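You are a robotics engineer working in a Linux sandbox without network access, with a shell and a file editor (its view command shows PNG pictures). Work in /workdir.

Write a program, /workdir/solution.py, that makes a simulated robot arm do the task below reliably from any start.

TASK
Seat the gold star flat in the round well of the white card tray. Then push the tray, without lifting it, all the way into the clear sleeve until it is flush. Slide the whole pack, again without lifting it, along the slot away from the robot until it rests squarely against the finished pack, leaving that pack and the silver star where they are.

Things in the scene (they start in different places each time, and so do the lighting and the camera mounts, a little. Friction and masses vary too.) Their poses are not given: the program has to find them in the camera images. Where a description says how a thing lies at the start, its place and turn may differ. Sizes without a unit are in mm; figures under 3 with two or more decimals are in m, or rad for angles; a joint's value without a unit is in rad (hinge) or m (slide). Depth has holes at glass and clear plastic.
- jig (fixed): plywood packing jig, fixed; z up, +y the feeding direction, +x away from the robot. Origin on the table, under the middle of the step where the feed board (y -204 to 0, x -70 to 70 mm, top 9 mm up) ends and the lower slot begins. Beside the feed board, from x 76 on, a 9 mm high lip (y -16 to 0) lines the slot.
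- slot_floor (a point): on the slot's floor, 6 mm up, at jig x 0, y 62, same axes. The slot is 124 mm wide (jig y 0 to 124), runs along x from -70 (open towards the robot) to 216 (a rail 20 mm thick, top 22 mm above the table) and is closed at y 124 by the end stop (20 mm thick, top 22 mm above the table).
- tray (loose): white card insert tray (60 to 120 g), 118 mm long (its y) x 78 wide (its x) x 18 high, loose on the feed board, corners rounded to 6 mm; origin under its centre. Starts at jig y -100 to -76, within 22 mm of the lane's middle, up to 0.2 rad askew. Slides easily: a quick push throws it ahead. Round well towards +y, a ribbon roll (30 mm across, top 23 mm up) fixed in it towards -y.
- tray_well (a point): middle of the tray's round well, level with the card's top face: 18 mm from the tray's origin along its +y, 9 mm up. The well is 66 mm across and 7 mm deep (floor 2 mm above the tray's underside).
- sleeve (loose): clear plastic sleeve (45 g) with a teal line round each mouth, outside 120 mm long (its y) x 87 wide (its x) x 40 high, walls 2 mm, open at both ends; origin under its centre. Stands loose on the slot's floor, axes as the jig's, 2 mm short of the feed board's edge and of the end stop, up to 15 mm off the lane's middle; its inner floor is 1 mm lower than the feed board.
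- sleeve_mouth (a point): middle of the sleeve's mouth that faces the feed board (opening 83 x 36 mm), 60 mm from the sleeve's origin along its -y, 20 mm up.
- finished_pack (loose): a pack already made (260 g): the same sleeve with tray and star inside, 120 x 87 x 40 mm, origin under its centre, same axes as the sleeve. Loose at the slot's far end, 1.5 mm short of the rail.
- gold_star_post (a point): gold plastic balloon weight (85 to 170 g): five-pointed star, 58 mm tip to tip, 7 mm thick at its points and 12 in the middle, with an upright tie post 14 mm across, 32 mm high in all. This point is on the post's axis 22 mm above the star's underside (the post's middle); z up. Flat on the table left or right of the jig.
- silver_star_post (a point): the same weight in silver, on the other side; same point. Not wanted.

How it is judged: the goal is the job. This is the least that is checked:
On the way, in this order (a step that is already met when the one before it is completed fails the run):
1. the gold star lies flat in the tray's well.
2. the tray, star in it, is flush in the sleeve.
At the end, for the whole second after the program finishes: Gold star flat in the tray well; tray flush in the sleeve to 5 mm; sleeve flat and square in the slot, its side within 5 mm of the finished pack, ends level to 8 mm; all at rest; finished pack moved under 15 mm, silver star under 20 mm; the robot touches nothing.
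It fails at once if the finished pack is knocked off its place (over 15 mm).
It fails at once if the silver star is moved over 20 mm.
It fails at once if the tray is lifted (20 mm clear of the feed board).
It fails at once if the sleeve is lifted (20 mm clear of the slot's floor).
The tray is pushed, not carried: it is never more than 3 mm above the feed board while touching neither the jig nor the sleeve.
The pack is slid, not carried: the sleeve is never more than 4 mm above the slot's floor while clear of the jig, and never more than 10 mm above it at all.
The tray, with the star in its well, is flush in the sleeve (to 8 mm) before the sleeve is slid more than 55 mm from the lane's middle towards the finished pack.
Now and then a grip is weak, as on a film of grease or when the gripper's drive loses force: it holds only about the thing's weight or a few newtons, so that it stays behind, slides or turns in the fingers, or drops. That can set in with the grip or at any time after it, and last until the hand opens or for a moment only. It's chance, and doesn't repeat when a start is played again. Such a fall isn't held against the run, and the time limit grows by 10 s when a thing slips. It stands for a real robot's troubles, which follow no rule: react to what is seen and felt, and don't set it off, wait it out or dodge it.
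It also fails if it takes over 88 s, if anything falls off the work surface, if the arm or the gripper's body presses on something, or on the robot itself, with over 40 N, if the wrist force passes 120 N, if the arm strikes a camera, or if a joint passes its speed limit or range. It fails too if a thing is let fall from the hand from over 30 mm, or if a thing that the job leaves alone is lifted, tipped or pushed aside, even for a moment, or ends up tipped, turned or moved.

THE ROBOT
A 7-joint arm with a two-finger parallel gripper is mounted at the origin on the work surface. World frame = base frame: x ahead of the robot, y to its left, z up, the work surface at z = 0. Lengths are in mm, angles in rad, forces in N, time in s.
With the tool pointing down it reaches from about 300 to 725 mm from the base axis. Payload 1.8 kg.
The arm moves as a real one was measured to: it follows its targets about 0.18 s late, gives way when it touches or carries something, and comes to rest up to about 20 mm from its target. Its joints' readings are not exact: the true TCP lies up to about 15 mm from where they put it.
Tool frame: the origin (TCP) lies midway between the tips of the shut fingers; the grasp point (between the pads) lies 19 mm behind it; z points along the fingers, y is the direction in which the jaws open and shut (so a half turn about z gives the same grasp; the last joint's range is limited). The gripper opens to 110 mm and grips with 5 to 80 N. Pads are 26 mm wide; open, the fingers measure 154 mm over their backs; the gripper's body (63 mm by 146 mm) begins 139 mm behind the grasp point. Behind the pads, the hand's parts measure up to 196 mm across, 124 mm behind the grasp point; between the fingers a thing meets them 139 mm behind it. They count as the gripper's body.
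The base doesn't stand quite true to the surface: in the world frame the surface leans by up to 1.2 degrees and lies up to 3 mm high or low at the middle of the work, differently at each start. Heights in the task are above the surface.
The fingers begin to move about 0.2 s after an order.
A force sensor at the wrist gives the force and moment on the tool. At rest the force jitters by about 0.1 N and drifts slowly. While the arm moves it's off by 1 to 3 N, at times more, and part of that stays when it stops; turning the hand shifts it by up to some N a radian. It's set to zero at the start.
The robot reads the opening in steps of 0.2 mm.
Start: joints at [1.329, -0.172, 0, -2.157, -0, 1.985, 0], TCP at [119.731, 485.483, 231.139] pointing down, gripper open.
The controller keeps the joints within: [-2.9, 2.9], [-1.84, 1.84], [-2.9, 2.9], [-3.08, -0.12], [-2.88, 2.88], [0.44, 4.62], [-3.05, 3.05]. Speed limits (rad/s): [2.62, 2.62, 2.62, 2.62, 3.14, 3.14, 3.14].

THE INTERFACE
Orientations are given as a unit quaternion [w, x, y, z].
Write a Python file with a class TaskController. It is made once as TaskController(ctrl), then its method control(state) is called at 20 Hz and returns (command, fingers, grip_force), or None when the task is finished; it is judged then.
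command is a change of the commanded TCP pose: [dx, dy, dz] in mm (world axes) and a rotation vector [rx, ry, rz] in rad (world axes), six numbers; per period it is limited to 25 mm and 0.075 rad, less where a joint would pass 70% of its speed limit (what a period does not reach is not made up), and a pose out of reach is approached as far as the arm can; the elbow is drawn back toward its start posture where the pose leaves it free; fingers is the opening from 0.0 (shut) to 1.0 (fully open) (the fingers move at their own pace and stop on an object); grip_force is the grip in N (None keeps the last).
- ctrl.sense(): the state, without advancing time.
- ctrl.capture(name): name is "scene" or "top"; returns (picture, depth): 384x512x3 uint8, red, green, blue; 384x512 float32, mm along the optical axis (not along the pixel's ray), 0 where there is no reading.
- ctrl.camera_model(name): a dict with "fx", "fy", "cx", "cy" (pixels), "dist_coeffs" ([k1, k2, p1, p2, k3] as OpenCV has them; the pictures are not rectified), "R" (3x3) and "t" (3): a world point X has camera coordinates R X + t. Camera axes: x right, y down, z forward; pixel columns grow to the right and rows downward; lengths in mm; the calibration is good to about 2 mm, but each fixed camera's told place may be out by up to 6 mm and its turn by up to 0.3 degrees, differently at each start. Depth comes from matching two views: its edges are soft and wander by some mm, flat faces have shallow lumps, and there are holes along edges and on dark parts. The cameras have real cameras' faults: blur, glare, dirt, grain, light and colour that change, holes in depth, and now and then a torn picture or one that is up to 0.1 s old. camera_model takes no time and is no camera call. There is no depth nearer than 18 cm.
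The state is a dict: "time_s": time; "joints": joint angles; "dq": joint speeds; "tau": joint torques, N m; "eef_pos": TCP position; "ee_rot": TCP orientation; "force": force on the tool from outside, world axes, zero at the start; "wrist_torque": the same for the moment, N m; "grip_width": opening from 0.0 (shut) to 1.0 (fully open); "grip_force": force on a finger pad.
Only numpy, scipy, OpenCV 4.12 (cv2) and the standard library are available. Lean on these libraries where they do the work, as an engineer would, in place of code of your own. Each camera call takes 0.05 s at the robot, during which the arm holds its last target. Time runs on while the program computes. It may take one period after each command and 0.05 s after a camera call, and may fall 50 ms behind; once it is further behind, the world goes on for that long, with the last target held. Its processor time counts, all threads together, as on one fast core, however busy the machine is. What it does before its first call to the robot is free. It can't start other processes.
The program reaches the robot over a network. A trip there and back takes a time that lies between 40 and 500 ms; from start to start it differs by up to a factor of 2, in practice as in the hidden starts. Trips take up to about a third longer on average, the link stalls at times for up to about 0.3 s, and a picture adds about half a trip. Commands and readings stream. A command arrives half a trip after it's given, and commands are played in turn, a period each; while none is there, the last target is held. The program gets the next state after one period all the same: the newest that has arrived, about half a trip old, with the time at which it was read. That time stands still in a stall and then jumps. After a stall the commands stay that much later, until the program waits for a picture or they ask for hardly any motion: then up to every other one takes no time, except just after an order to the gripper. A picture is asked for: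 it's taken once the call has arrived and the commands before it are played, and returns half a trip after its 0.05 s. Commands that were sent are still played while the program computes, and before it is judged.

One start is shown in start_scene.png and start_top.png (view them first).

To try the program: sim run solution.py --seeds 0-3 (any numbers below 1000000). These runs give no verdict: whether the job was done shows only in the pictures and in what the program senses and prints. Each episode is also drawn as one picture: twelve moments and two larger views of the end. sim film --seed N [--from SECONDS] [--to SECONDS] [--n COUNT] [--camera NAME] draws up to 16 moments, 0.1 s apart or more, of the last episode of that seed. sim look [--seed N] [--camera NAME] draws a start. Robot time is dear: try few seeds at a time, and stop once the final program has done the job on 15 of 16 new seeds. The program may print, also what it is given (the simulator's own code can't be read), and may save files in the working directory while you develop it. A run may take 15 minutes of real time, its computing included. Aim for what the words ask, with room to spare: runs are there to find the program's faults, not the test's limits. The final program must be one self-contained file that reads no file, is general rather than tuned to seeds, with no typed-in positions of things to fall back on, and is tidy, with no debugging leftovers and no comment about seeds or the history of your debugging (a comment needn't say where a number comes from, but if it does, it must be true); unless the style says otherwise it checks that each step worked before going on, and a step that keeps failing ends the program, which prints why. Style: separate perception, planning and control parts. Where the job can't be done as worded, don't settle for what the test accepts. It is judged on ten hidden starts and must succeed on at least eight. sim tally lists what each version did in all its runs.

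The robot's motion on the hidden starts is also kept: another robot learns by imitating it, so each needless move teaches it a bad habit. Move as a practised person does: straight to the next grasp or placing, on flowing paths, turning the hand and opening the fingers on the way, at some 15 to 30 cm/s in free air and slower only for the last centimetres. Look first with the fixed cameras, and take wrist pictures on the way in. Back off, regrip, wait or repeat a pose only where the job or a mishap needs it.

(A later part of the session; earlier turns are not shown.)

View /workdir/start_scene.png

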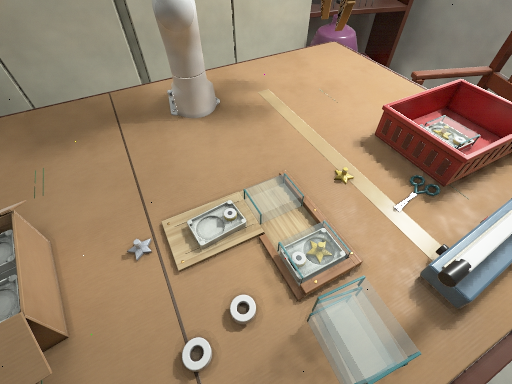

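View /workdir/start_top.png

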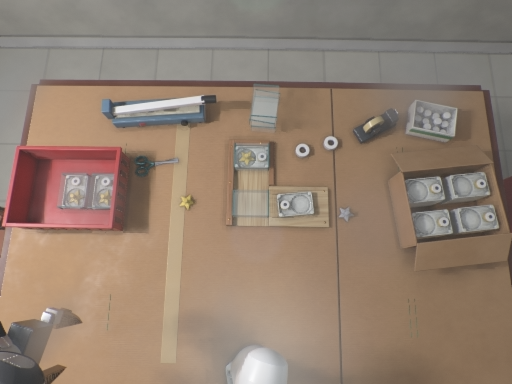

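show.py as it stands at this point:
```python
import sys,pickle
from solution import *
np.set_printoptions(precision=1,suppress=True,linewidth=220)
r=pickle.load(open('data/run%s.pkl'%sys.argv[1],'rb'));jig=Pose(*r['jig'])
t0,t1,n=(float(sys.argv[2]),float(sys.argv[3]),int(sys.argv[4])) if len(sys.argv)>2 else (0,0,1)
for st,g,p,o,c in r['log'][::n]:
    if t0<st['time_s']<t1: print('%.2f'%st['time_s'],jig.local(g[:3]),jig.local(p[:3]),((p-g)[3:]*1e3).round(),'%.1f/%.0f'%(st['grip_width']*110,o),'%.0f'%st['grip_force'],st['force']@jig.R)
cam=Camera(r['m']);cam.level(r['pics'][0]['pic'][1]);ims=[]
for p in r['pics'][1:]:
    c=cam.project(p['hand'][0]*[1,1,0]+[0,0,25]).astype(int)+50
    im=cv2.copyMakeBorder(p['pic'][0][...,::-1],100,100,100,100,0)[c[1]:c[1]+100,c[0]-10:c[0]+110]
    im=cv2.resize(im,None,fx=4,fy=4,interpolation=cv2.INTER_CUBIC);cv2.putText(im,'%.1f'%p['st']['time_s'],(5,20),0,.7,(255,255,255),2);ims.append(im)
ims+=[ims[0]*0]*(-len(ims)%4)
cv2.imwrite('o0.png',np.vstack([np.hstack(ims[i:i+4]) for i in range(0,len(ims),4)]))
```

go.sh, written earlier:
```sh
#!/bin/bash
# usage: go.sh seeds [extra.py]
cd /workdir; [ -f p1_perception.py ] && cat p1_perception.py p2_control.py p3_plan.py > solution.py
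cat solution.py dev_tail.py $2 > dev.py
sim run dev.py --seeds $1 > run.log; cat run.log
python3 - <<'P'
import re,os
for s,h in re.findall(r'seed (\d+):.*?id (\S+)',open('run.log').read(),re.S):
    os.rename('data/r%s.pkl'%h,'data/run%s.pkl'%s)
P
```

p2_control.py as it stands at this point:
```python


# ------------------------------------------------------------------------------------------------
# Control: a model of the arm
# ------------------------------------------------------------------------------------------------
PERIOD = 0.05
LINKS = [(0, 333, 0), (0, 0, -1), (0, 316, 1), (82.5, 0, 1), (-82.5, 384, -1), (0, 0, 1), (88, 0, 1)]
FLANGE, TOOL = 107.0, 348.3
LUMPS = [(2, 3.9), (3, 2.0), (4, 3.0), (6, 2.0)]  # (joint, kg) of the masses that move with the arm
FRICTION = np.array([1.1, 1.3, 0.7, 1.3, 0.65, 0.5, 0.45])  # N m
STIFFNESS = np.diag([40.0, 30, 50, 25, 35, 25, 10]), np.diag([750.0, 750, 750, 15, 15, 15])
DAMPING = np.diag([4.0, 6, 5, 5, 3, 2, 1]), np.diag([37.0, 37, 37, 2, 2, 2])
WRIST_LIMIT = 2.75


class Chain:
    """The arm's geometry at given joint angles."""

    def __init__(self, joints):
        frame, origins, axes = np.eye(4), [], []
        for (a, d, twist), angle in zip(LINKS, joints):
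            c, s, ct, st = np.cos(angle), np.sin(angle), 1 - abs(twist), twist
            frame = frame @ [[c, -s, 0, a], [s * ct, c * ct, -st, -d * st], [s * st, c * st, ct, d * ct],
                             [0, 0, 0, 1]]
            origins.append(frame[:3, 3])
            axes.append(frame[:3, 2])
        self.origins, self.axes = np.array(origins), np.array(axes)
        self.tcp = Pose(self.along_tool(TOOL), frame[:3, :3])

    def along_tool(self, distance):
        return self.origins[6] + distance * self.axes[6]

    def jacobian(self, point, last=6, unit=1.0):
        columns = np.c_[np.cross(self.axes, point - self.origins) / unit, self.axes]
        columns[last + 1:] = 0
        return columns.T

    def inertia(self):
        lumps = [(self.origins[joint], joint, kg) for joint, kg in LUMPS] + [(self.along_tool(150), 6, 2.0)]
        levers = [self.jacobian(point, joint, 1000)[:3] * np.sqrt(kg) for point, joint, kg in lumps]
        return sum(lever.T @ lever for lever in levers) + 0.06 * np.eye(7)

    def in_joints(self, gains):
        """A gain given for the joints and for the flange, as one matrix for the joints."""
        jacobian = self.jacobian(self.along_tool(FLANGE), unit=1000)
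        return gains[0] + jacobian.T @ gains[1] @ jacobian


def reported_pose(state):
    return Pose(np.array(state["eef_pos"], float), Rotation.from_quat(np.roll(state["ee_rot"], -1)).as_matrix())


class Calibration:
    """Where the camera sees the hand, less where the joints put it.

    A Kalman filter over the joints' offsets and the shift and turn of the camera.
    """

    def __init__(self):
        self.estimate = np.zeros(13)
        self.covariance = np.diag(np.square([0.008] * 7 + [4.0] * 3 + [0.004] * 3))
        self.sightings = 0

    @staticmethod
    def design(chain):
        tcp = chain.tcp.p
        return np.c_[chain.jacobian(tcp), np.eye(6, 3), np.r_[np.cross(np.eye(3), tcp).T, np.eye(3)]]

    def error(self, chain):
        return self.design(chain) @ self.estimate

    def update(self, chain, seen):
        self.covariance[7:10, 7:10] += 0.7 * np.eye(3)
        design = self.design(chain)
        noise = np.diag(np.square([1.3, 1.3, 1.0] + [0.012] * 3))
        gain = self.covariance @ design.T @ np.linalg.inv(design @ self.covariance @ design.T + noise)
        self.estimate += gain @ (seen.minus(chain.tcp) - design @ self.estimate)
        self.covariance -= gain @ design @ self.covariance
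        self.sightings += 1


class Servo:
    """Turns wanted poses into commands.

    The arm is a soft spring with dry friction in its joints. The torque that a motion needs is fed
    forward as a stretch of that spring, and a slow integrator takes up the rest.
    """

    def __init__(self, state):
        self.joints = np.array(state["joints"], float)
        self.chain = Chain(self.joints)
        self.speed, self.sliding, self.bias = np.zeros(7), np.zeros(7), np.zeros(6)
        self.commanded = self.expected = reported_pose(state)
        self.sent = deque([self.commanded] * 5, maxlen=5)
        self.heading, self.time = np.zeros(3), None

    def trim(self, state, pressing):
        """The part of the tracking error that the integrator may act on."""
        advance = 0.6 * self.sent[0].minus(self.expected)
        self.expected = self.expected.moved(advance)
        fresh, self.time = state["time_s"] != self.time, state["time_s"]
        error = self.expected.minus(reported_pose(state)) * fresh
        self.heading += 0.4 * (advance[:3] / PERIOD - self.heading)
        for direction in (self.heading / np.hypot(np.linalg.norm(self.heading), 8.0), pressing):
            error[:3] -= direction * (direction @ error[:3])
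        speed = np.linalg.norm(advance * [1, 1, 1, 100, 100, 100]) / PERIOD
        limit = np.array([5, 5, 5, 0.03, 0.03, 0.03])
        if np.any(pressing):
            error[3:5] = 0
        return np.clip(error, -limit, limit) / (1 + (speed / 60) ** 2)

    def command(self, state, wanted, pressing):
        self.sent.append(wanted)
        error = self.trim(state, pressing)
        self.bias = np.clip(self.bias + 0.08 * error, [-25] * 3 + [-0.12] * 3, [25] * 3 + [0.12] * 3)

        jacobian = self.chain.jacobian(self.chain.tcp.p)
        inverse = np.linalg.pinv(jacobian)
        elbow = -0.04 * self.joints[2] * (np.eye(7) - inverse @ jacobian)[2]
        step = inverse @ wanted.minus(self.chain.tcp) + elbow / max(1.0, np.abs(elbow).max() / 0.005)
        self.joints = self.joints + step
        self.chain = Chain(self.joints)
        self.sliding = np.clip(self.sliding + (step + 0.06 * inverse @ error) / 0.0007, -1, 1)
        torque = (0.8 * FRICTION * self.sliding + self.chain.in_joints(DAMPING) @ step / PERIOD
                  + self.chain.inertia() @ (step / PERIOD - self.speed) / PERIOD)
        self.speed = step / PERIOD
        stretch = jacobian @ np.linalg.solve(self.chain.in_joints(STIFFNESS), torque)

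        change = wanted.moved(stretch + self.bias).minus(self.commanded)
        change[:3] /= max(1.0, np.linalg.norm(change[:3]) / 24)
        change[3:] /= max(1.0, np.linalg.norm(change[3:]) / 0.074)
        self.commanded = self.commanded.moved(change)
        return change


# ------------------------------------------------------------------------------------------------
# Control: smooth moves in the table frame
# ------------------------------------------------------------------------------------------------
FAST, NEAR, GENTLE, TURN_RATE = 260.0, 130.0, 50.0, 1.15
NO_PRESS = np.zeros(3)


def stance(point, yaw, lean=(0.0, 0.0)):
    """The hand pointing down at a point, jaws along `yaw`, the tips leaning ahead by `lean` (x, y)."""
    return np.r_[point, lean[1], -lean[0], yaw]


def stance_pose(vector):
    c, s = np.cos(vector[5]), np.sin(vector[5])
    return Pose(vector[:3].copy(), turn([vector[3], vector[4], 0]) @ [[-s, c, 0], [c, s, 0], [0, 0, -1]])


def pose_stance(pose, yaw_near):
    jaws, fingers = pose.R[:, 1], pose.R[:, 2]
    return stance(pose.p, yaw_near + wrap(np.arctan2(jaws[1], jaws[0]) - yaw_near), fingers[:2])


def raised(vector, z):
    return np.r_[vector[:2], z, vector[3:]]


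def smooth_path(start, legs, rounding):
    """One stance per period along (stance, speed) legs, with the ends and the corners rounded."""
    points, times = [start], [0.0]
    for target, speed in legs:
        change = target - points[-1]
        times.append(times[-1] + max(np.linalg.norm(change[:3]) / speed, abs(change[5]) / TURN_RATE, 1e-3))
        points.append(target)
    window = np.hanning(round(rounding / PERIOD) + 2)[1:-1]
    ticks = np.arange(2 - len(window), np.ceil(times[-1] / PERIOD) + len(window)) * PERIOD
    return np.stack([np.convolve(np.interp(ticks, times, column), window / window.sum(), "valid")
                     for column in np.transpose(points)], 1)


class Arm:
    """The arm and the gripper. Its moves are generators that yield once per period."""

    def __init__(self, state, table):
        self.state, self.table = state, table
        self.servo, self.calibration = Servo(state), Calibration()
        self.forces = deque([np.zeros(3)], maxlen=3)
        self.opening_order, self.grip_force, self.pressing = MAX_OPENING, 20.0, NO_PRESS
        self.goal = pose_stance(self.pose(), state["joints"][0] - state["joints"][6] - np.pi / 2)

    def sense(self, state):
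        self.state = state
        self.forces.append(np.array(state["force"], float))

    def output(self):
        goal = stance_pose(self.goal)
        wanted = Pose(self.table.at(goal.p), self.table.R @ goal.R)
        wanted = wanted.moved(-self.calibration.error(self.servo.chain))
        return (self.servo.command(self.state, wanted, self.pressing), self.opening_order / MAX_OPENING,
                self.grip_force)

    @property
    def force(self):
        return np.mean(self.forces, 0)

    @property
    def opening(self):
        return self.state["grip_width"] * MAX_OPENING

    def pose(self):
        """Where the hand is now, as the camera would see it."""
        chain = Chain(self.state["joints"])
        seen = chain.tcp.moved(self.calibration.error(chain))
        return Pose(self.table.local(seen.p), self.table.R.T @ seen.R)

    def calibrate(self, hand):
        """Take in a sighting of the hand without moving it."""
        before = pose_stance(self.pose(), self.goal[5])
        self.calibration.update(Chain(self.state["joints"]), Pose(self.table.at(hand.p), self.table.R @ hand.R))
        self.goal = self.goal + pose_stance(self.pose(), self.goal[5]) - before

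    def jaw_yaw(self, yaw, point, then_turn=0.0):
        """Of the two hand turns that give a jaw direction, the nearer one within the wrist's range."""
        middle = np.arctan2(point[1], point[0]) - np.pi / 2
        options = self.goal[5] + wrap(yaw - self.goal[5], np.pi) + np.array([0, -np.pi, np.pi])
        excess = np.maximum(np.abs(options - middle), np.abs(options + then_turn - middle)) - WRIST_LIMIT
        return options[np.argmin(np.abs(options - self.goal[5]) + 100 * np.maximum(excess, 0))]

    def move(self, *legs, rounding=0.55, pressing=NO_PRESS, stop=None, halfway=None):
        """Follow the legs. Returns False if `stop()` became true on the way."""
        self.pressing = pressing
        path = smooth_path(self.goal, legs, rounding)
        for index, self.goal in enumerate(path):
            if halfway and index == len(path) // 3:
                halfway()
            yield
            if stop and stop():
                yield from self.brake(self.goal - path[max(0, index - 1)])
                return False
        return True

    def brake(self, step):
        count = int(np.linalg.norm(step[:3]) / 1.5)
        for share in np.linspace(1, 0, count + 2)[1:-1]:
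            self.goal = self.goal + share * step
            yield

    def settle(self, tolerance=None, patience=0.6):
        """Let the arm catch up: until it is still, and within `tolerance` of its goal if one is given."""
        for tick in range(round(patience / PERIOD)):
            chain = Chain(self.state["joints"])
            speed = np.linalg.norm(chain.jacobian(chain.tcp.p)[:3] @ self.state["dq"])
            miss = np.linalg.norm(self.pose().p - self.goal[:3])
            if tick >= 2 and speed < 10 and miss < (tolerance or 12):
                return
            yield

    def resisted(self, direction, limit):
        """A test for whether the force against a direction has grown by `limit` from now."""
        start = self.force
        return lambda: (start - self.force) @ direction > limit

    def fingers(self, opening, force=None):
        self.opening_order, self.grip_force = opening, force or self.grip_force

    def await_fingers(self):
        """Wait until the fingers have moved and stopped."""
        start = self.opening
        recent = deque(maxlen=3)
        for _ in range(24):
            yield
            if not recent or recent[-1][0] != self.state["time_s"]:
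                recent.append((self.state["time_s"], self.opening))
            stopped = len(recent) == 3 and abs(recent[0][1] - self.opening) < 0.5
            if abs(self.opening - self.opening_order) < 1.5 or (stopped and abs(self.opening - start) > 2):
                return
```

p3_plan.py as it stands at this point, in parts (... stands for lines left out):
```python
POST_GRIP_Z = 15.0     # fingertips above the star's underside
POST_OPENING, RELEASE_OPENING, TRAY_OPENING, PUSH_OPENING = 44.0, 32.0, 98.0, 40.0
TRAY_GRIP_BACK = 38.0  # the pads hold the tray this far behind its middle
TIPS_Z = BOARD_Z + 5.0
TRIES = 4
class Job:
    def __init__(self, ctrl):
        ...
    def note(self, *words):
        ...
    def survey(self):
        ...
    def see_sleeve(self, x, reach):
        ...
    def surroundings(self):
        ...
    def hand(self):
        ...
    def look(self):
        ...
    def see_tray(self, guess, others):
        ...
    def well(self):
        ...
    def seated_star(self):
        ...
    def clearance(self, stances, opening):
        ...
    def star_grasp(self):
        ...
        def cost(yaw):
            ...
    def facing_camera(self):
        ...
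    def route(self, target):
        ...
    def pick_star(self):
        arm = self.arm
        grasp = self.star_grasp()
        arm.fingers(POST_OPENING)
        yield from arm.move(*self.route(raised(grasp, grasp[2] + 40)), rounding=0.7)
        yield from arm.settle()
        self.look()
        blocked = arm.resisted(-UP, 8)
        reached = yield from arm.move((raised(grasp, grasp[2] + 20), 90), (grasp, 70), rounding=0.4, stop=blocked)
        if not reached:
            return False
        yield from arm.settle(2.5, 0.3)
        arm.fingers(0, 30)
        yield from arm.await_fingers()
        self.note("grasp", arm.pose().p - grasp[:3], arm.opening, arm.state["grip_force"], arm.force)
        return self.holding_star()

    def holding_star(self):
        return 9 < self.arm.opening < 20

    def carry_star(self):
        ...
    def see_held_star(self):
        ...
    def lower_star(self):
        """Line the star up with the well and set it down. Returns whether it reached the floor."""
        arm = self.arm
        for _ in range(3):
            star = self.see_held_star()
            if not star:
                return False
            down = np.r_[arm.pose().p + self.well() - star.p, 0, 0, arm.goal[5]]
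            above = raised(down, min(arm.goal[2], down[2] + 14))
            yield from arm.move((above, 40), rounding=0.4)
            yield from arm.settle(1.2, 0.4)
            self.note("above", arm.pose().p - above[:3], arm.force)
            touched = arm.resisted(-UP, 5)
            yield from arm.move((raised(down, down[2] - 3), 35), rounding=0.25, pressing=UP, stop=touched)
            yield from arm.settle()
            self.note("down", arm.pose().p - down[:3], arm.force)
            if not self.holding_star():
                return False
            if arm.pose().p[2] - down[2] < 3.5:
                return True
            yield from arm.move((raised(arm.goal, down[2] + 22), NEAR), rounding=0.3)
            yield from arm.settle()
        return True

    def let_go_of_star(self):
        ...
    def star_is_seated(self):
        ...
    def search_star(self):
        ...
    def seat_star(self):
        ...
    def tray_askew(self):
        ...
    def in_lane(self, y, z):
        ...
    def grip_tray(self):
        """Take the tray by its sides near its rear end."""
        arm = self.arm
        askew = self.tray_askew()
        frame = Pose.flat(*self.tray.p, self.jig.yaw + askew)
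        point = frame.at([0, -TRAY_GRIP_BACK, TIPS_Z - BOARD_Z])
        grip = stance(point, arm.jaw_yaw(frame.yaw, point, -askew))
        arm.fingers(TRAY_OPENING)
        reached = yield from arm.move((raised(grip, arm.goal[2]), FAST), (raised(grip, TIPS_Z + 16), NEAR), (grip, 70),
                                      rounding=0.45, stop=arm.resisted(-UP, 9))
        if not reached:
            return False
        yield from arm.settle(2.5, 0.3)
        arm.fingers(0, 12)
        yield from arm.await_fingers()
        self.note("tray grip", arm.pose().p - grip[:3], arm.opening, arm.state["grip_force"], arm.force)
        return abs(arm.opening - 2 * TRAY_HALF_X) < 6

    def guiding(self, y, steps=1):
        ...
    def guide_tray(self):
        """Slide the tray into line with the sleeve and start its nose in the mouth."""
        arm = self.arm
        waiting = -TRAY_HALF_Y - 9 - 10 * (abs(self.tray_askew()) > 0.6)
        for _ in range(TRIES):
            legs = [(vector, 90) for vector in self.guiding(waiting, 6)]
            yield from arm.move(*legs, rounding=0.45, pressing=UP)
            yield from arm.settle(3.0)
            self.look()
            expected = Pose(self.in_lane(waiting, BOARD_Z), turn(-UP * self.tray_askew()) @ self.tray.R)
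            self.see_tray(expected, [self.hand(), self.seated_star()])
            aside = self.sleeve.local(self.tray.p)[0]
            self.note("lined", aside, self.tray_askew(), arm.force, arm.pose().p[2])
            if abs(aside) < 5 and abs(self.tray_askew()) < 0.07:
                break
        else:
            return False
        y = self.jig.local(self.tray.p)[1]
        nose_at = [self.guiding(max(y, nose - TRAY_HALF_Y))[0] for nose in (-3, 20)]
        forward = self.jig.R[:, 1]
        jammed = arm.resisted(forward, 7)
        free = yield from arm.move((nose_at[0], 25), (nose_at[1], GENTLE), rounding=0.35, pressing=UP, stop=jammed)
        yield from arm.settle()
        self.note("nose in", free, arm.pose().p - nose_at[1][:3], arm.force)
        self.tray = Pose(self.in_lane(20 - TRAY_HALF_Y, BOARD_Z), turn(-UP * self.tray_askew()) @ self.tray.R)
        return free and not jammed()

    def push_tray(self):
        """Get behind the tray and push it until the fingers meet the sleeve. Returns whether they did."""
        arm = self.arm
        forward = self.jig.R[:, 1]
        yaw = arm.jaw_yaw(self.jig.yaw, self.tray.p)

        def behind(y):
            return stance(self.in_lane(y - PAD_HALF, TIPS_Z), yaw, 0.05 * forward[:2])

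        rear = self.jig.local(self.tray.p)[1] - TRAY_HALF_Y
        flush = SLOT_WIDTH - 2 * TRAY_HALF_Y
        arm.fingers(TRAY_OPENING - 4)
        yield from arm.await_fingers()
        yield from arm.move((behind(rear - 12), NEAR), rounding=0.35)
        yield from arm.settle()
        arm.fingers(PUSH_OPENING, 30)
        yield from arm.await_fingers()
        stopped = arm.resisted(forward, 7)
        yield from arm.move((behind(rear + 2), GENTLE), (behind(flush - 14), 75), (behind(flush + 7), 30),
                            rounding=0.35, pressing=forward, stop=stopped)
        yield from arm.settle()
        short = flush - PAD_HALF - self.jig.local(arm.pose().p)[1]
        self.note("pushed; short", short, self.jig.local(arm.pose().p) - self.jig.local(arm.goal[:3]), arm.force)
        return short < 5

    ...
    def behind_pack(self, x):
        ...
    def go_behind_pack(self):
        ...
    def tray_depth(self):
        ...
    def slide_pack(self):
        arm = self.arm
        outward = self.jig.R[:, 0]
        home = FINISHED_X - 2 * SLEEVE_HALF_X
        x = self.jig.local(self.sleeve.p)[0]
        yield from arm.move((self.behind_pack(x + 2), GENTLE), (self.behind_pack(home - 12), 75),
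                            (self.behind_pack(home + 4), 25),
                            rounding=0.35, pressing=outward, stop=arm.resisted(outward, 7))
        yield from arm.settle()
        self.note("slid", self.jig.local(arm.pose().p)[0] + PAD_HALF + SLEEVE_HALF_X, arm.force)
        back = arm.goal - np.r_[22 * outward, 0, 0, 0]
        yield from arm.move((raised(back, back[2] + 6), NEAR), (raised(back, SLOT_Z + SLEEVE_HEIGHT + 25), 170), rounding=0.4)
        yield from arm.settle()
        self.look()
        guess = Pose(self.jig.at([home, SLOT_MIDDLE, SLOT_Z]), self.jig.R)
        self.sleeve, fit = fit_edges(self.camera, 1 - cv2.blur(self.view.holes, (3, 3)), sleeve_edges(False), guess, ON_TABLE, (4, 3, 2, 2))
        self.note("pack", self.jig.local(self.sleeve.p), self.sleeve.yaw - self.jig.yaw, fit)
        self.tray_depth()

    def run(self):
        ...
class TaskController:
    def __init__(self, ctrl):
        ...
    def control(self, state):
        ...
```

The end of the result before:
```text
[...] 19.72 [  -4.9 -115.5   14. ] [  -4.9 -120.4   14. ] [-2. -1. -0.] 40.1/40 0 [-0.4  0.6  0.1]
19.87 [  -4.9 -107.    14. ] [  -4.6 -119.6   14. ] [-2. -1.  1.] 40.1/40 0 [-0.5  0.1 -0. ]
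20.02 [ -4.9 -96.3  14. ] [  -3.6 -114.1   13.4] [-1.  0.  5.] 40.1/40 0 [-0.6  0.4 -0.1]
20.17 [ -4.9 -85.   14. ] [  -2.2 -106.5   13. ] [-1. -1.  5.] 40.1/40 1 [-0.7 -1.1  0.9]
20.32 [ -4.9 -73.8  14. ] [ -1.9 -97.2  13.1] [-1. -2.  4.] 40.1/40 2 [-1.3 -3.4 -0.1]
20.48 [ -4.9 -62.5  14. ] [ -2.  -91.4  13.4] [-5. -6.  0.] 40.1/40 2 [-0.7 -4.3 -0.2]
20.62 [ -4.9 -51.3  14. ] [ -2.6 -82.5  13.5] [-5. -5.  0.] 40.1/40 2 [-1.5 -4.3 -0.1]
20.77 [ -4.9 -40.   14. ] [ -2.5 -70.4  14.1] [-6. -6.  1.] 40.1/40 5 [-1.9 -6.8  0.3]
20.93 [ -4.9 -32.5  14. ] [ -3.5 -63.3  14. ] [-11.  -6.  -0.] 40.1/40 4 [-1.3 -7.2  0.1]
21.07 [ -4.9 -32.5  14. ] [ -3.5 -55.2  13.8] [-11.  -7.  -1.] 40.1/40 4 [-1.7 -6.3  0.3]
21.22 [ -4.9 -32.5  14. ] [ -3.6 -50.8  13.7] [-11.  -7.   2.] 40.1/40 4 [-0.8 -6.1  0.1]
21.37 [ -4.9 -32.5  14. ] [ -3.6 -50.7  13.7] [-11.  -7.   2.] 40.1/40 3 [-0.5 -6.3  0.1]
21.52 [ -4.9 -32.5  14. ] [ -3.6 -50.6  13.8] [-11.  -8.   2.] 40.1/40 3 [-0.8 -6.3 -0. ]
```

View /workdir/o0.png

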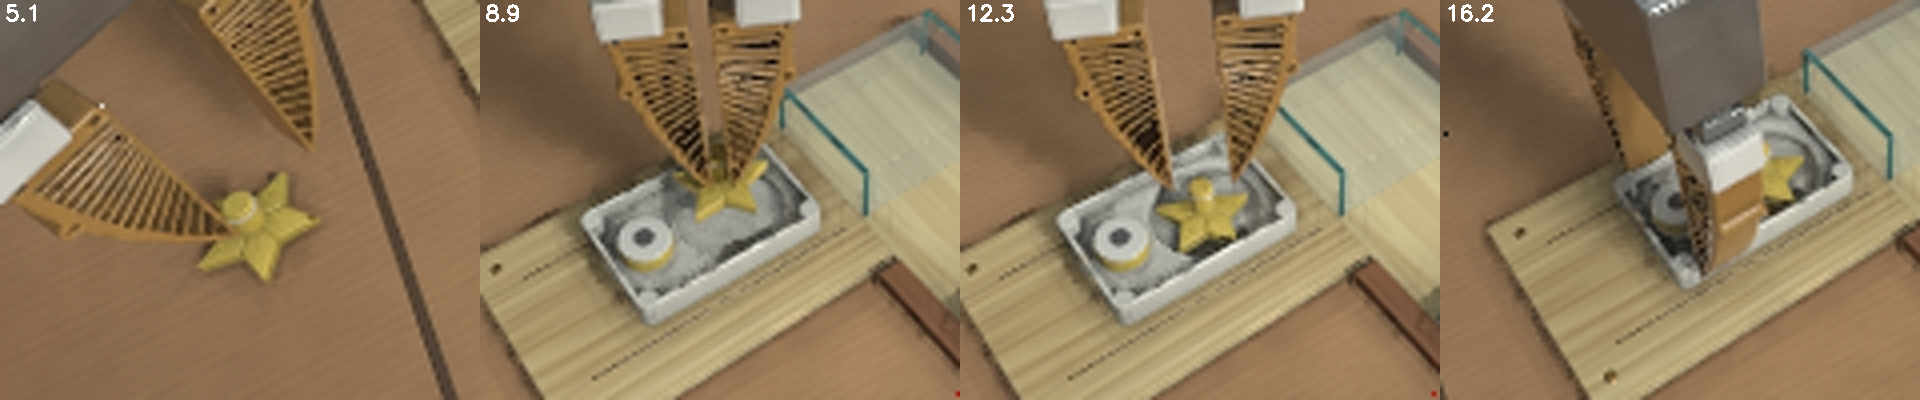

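```bash
cd /workdir; sim film --seed 1 --from 19.8 --to 22 --n 4 --camera scene; python3 - <<'E'
import pickle,numpy as np
np.set_printoptions(precision=2,suppress=True,linewidth=220)
r=pickle.load(open('data/run1.pkl','rb'));p,R=r['jig']
for st,g,h,o,c in r['log']:
    if 19.8<st['time_s']: print('%.2f'%st['time_s'],(h[:3]-p)@R,st['force']@R,st['wrist_torque']@R,'%.1f'%st['grip_force'])
E
```

```text
picture: /workdir/pics/part_0_1.png
19.82 [  -4.8  -120.24   13.98] [-0.68  0.21 -0.04] [-0.15 -0.02 -0.01] 0.0
19.87 [  -4.64 -119.62   13.96] [-0.45  0.06 -0.02] [-0.18 -0.06  0.  ] 0.0
19.93 [  -4.26 -118.08   13.85] [-0.54  0.05 -0.27] [-0.17 -0.07 -0.01] 0.0
19.97 [  -3.98 -116.48   13.67] [-0.34  0.56  0.22] [-0.15 -0.06 -0.02] 0.0
20.02 [  -3.57 -114.15   13.39] [-0.63  0.37 -0.14] [-0.15 -0.07 -0.01] 0.0
20.07 [  -3.17 -111.44   13.04] [-1.51 -0.61  0.56] [-0.51  0.04  0.03] 0.8
20.12 [  -2.66 -108.93   12.88] [-1.17 -0.81  0.8 ] [-0.72  0.09  0.04] 1.0
20.17 [  -2.2  -106.48   12.97] [-0.71 -1.11  0.91] [-0.72  0.04  0.03] 0.9
20.22 [  -1.95 -103.71   13.11] [-0.8  -0.55  0.48] [-0.69 -0.01  0.01] 0.8
20.27 [ -1.87 -99.93  13.15] [-0.31 -0.35  0.08] [-0.6  -0.04  0.01] 0.7
20.32 [ -1.86 -97.22  13.1 ] [-1.3  -3.41 -0.1 ] [-1.62  0.24  0.02] 2.4
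20.37 [ -2.01 -95.55  13.11] [-1.07 -4.93  0.14] [-1.98  0.17  0.  ] 2.7
20.43 [ -1.91 -93.69  13.27] [-0.07 -3.54 -0.5 ] [-1.6   0.06  0.02] 2.1
20.48 [ -1.97 -91.4   13.36] [-0.75 -4.28 -0.2 ] [-1.63  0.13  0.05] 2.2
20.52 [ -2.14 -89.15  13.41] [-1.   -4.03  0.55] [-1.65  0.16  0.07] 2.2
20.57 [ -2.38 -86.04  13.45] [-1.28 -4.53  0.23] [-1.67  0.19  0.08] 2.3
20.62 [ -2.63 -82.51  13.5 ] [-1.51 -4.35 -0.08] [-1.55  0.11  0.07] 2.1
20.67 [ -2.63 -78.7   13.64] [-1.42 -4.02  0.7 ] [-1.66  0.17  0.07] 2.3
20.72 [ -2.5  -74.77  13.84] [-0.86 -4.36  1.01] [-1.67  0.17  0.06] 2.3
20.77 [ -2.54 -70.39  14.12] [-1.91 -6.77  0.3 ] [-2.92  0.53  0.09] 4.7
20.82 [ -3.   -67.86  14.19] [-1.68 -6.22  0.22] [-2.47  0.33  0.06] 3.6
20.87 [ -3.33 -65.9   14.12] [-1.64 -6.93 -0.16] [-2.49  0.23  0.06] 3.6
20.93 [ -3.47 -63.34  14.02] [-1.29 -7.16  0.1 ] [-2.58  0.23  0.04] 3.7
20.97 [ -3.48 -61.38  13.97] [-1.24 -6.94  0.08] [-2.57  0.21  0.05] 3.6
21.02 [ -3.48 -58.14  13.91] [-1.05 -6.67  0.08] [-2.56  0.22  0.05] 3.6
21.07 [ -3.52 -55.19  13.85] [-1.67 -6.28  0.31] [-2.42  0.19  0.04] 3.5
21.12 [ -3.57 -52.72  13.78] [-1.01 -5.41  0.25] [-2.4   0.16  0.03] 3.5
21.18 [ -3.57 -51.25  13.74] [-0.83 -5.43 -0.36] [-2.35  0.13  0.03] 3.5
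21.22 [ -3.55 -50.76  13.74] [-0.8  -6.13  0.09] [-2.43  0.12  0.03] 3.5
21.27 [ -3.57 -50.67  13.73] [-0.71 -6.12  0.15] [-2.41  0.13  0.03] 3.4
21.32 [ -3.56 -50.67  13.75] [-0.94 -6.36  0.21] [-2.41  0.11  0.03] 3.4
21.37 [ -3.57 -50.65  13.74] [-0.54 -6.26  0.06] [-2.42  0.12  0.04] 3.4
21.43 [ -3.57 -50.64  13.75] [-0.62 -6.33  0.03] [-2.44  0.09  0.02] 3.5
21.47 [ -3.58 -50.62  13.76] [-0.71 -6.37 -0.16] [-2.44  0.08  0.02] 3.5
21.52 [ -3.59 -50.63  13.77] [-0.76 -6.26 -0.03] [-2.45  0.06  0.03] 3.4
21.57 [ -3.6  -50.64  13.78] [-0.76 -6.26 -0.05] [-2.43  0.05  0.02] 3.4
```

View /workdir/pics/part_0_1.png

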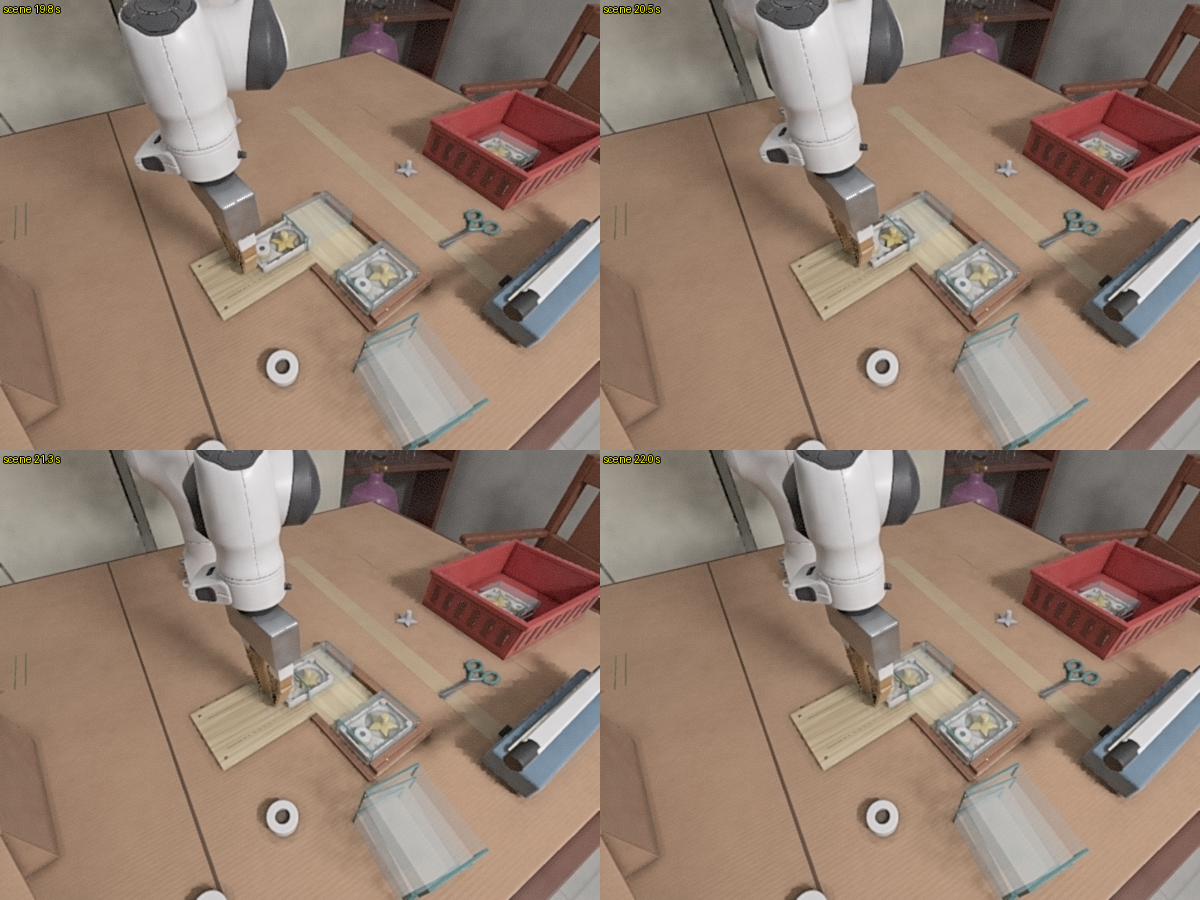

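```bash
cd /workdir; python3 - <<'E'
s=open('p2_control.py').read()
s=s.replace("advance = 0.6 *","advance = 0.48 *")
s=s.replace("def command(self, state, wanted, pressing):","def command(self, state, wanted, pressing, load):")
s=s.replace("self.speed) / PERIOD)\n","self.speed) / PERIOD + jacobian[:3].T @ load / 1000)\n")
s=s.replace("self.pressing), self.opening_order / MAX_OPENING,\n                self.grip_force)","self.pressing, self.load),\n                self.opening_order / MAX_OPENING, self.grip_force)")
s=s.replace("        self.goal = pose_stance(self.pose(), state","        self.load = np.zeros(3)\n        self.goal = pose_stance(self.pose(), state")
s=s.replace(", halfway=None","").replace('''            if halfway and index == len(path) // 3:
                halfway()
''','')
s=s.replace('''    def brake(''','''    def push(self, direction, end, *legs, limit):
        """Push a thing along the legs until it stops near the point `end`, then ease off.

        Returns how far short of `end` the hand stopped.
        """
        rest, trail = self.force, deque(maxlen=4)

        def arrived():
            resistance = (rest - self.force) @ direction
            self.load += 0.35 * (0.85 * np.clip(resistance, 0, limit) * direction - self.load)
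            if not trail or trail[-1][0] != self.state["time_s"]:
                trail.append((self.state["time_s"], (end - self.pose().p) @ direction))
            (then, far), (now, short) = trail[0], trail[-1]
            stalled = now - then > 0.1 and far - short < 4 * (now - then)
            return resistance > limit or short < -4 or (stalled and short < 3.5)

        yield from self.move(*legs, rounding=0.35, pressing=direction, stop=arrived)
        self.goal = self.goal - np.r_[direction * ((self.goal[:3] - self.pose().p) @ direction), 0, 0, 0]
        self.load = np.zeros(3)
        return trail[-1][1]

    def wait(self, seconds):
        for _ in range(round(seconds / PERIOD)):
            yield

    def brake(''')
open('p2_control.py','w').write(s)
s=open('p3_plan.py').read()
s=s.replace("        yield from arm.settle(2.5, 0.3)\n","")
s=s.replace("9 < self.arm.opening < 20","5 < self.arm.opening < 20")
a=s.index("        arm.fingers(TRAY_OPENING - 4)");b=s.index("        return short < 5")
s=s[:a]+'''        arm.fingers(TRAY_OPENING - 4)
        yield from arm.wait(0.15)
        yield from arm.move((behind(rear - 14), NEAR), rounding=0.35)
        arm.fingers(PUSH_OPENING, 30)
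        yield from arm.wait(0.15)
        short = yield from arm.push(forward, behind(flush)[:3], (behind(rear + 2), GENTLE), (behind(flush - 6), 75),
                                    (behind(flush + 45), 30), limit=25)
        self.note("pushed; short", short, arm.force)
'''+s[b:]
a=s.index("        yield from arm.move((self.behind_pack(x + 2)");b=s.index('        self.note("slid"')
s=s[:a]+'''        yield from arm.push(outward, self.behind_pack(home + 1.5)[:3], (self.behind_pack(x + 2), GENTLE),
                            (self.behind_pack(home - 8), 75), (self.behind_pack(home + 25), 20), limit=10)
'''+s[b:]
s=s.replace('''        yield from arm.settle()
        self.note("nose in"''','''        self.note("nose in"''')
open('p3_plan.py','w').write(s)
E
./go.sh 1; python3 show.py 1 15 40 3
```

View /workdir/o0.png

```text
seed 1: ran (28.53 s, 0.08 s of it while the program computed)
  peaks (forces smoothed over 0.04 s; joint_speed as a share of its limit): {'wrist_N': 12.29, 'joint_speed': 0.43}
  printed:
      0.0 survey [526.97  -7.43   0.  ] 0.111 1.000 0.724 [ 575.64 -326.53    0.      0.  ]
      5.0 hand [ 1.41  9.84 -9.36] [ 18.33   0.64 -10.97]
      6.3 grasp [0.24 1.63 0.91] 10.204 30.001 [-0.59  0.29  0.59]
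      9.0 hand [-3.09 -0.71  0.15] [ 5.57 13.84 -9.16]
      9.0 held [-2.04 -0.94 15.58] [-2.12 -1.21 15.58] tilt [0.06 0.06 0.26] 125 0.962
     10.1 above [-2.42  0.64  1.79] [-0.65  0.17 -1.36]
     10.9 down [ 1.06 -0.34 -0.51] [-1.46  0.49  0.51]
     12.3 hand [-0.31  1.7   0.3 ] [11.04  7.08 -5.7 ]
     12.3 tray [ -7.13 -81.11   9.  ] -0.019 fit 0.695 moved [ 0.05 -0.11  0.  ]
     12.3 seated? [ 1.97 -1.26 -1.  ] [-0.01 -0.01  0.29] 0.012 209
     14.7 tray grip [-0.64 -1.99  1.69] 75.905 11.999 [-0.76  0.29  0.91]
     16.0 hand [ 1.65 -0.73  0.53] [11.    5.92 -4.43]
     16.0 tray [ -3.28 -72.21   9.  ] -0.004 fit 0.591 moved [ 2.06 -4.01  0.  ]
     16.0 lined 1.296 -0.004 [-0.82 -1.99  2.4 ] 15.964
     17.1 nose in True [ 1.62 -4.9   3.58] [-0.16 -1.83  2.2 ]
     20.5 pushed; short -0.788 [ 0.06 -8.79 -0.6 ]
     23.5 hand [-0.88  0.1  -0.39] [20.43  6.25 -2.4 ]
     23.5 in sleeve [0.47 1.79 2.  ] [-2.11 63.79  8.  ] 0.737
     26.0 slid 85.433 [-2.96 -0.43  1.48]
     27.2 hand [-1.22 -0.49 -0.13] [17.53  7.22  2.45]
     27.2 pack [86.29 62.    6.  ] -0.003 1.000
     27.2 in sleeve [0.23 0.19 2.  ] [86.52 62.19  8.  ] 0.769
    id -2710_-3012
seed 1 drawn, picture: /workdir/pics/film_52_1.png
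1 run
15.04 [  -7.6 -117.8   13.7] [  -8.  -119.5   15.2] [-2.  2. -4.] 75.9/0 12 [-0.6  0.8  1. ]
15.18 [  -6.2 -111.7   12.8] [  -8.  -119.4   15.2] [ -2.   2. -12.] 75.9/0 12 [-0.9  0.3  1. ]
15.33 [  -5.1 -106.9   12.5] [  -7.9 -117.5   14.5] [ -1.   2. -17.] 75.9/0 12 [-1.4 -1.   0.3]
15.48 [  -5.  -106.4   12.5] [  -6.7 -111.8   13.3] [ 0.  1. -7.] 76.2/0 12 [-1.5 -1.4  2.3]
15.63 [  -5.  -106.4   12.5] [  -5.6 -109.5   13.4] [ 1. -0. -2.] 76.2/0 12 [-1.  -0.8  0.6]
15.79 [  -5.  -106.4   12.5] [  -5.5 -109.4   13.4] [ 1. -0. -2.] 76.2/0 12 [-0.9 -1.1  0.8]
15.94 [  -5.  -106.4   12.5] [  -5.5 -109.3   13.4] [ 1. -0. -2.] 76.2/0 12 [-0.9 -1.1  1. ]
16.27 [  -4.1 -106.7   12.6] [  -4.1 -109.4   13.4] [ 2. -1. -1.] 76.2/0 12 [-1.2 -1.   1.1]
16.43 [  -4.3 -103.7   12.5] [  -4.  -109.1   13.4] [ 3. -1. -3.] 76.2/0 12 [-1.  -1.5  1.2]
16.57 [ -4.5 -99.9  12.5] [  -3.6 -107.8   13.4] [ 3. -2. -2.] 76.2/0 12 [-1.2 -1.6  1.3]
16.72 [ -4.7 -95.9  12.5] [  -2.8 -104.4   13.4] [ 2. -3.  5.] 76.2/0 12 [-0.7 -1.2  1.5]
16.88 [ -4.8 -89.7  12.5] [  -2.3 -100.4   13.5] [ 2. -4.  9.] 76.2/0 12 [-0.5 -1.4  1.2]
17.02 [ -4.8 -82.3  12.5] [ -2.2 -96.6  13.5] [ 2. -5. 10.] 76.2/0 12 [-0.2 -1.7  1.4]
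17.17 [ -4.8 -75.2  12.5] [ -2.5 -90.6  13.5] [ 2. -6.  7.] 76.2/0 12 [-0.1 -1.4  1.3]
17.32 [ -4.8 -72.2  12.5] [ -2.8 -82.7  13.5] [ 3. -6.  5.] 76.2/0 12 [-0.4 -1.7  0.5]
17.47 [ -4.8 -72.1  12.5] [ -3.2 -76.3  13.5] [ 3. -5.  4.] 76.2/0 12 [ 0.  -0.9  1.2]
17.62 [ -4.8 -72.1  12.5] [ -3.4 -74.1  13.5] [ 4. -5.  5.] 76.2/94 12 [-0.1 -1.   1.1]
17.77 [ -4.8 -72.1  12.5] [ -3.4 -74.1  13.5] [ 4. -6.  5.] 76.2/94 12 [-0.1 -1.1  1.2]
17.92 [ -4.8 -72.1  12.5] [ -3.7 -73.8  13.3] [ 4. -6.  4.] 86.1/94 0 [0.1 0.6 0.3]
18.07 [ -4.8 -73.4  12.5] [ -6.2 -71.8  11.5] [ 4. -1.  2.] 93.8/94 0 [-0.1  1.   0.3]
18.22 [ -4.8 -85.3  12.9] [ -7.1 -70.9  10.7] [-7. -1.  3.] 94.1/94 0 [-0.4  0.7  0. ]
18.37 [  -4.9 -104.5   13.5] [ -7.5 -72.5  10.9] [-25.  -3.   2.] 94.1/94 0 [-0.1  1.7 -0.1]
18.52 [  -4.9 -119.7   13.9] [ -8.1 -84.1  12.7] [-25.  -1.   0.] 94.1/94 0 [-0.6  1.6  0.7]
18.67 [  -4.9 -123.    14. ] [  -7.9 -103.2   14.6] [-10.   1.  -3.] 94.1/94 0 [-0.2 -0.3  0.2]
18.82 [  -4.9 -123.    14. ] [  -7.7 -117.3   15. ] [-2. -1. -8.] 94.1/94 0 [-0.6 -1.   0.1]
18.97 [  -4.9 -123.    14. ] [  -8.  -119.3   14.6] [-2. -1. -9.] 94.1/40 0 [-0.3  0.8 -0. ]
19.12 [  -4.9 -123.    14. ] [  -7.9 -119.3   14.5] [-2. -1. -7.] 94.1/40 0 [-0.7  0.5 -0.2]
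19.27 [  -4.9 -123.    14. ] [  -7.2 -119.6   14.5] [-2. -2. -5.] 79.9/40 0 [-0.3  0.4  0. ]
19.43 [  -4.9 -123.    14. ] [  -6.3 -119.9   14.3] [-2. -2. -3.] 42.8/40 0 [-0.2  0.5  0.1]
19.57 [  -4.9 -121.6   14. ] [  -5.5 -120.2   14.2] [-2. -1. -1.] 40.1/40 0 [-0.3  0.7 -0. ]
19.72 [  -4.9 -115.5   14. ] [  -4.9 -120.4   14. ] [-2. -1. -0.] 40.1/40 0 [-0.4  0.6  0.1]
19.87 [  -4.9 -107.    14. ] [  -4.6 -119.6   14. ] [-2. -1.  1.] 40.1/40 0 [-0.5  0.1 -0. ]
20.02 [ -4.9 -96.3  14. ] [  -3.6 -114.1   13.4] [-1.  0.  5.] 40.1/40 0 [-0.6  0.4 -0.1]
20.17 [ -4.9 -85.   14. ] [  -2.2 -106.5   13. ] [-1. -1.  5.] 40.1/40 1 [-0.7 -1.1  0.9]
20.32 [ -4.9 -73.8  14. ] [ -1.9 -97.2  13.1] [-1. -2.  4.] 40.1/40 2 [-1.3 -3.4 -0.1]
20.48 [ -4.9 -62.5  14. ] [ -2.  -91.4  13.4] [-5. -6.  0.] 40.1/40 2 [-0.7 -4.3 -0.2]
20.62 [ -4.9 -51.3  14. ] [ -2.6 -82.5  13.5] [-5. -5.  0.] 40.1/40 2 [-1.5 -4.3 -0.1]
20.77 [ -4.9 -40.   14. ] [ -2.5 -70.4  14.1] [-6. -6.  1.] 40.1/40 5 [-1.9 -6.8  0.3]
20.93 [ -4.9 -32.5  14. ] [ -3.5 -63.3  14. ] [-11.  -6.  -0.] 40.1/40 4 [-1.3 -7.2  0.1]
21.07 [ -4.9 -32.5  14. ] [ -3.5 -55.2  13.8] [-11.  -7.  -1.] 40.1/40 4 [-1.7 -6.3  0.3]
21.22 [ -4.9 -32.5  14. ] [ -3.6 -50.8  13.7] [-11.  -7.   2.] 40.1/40 4 [-0.8 -6.1  0.1]
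21.37 [ -4.9 -32.5  14. ] [ -3.6 -50.7  13.7] [-11.  -7.   2.] 40.1/40 3 [-0.5 -6.3  0.1]
21.52 [ -4.9 -32.5  14. ] [ -3.6 -50.6  13.8] [-11.  -8.   2.] 40.1/40 3 [-0.8 -6.3 -0. ]
Traceback (most recent call last):
  File "<stdin>", line 3, in <module>
FileNotFoundError: [Errno 2] No such file or directory: 'data/r85.433.pkl' -> 'data/run1.pkl'
```

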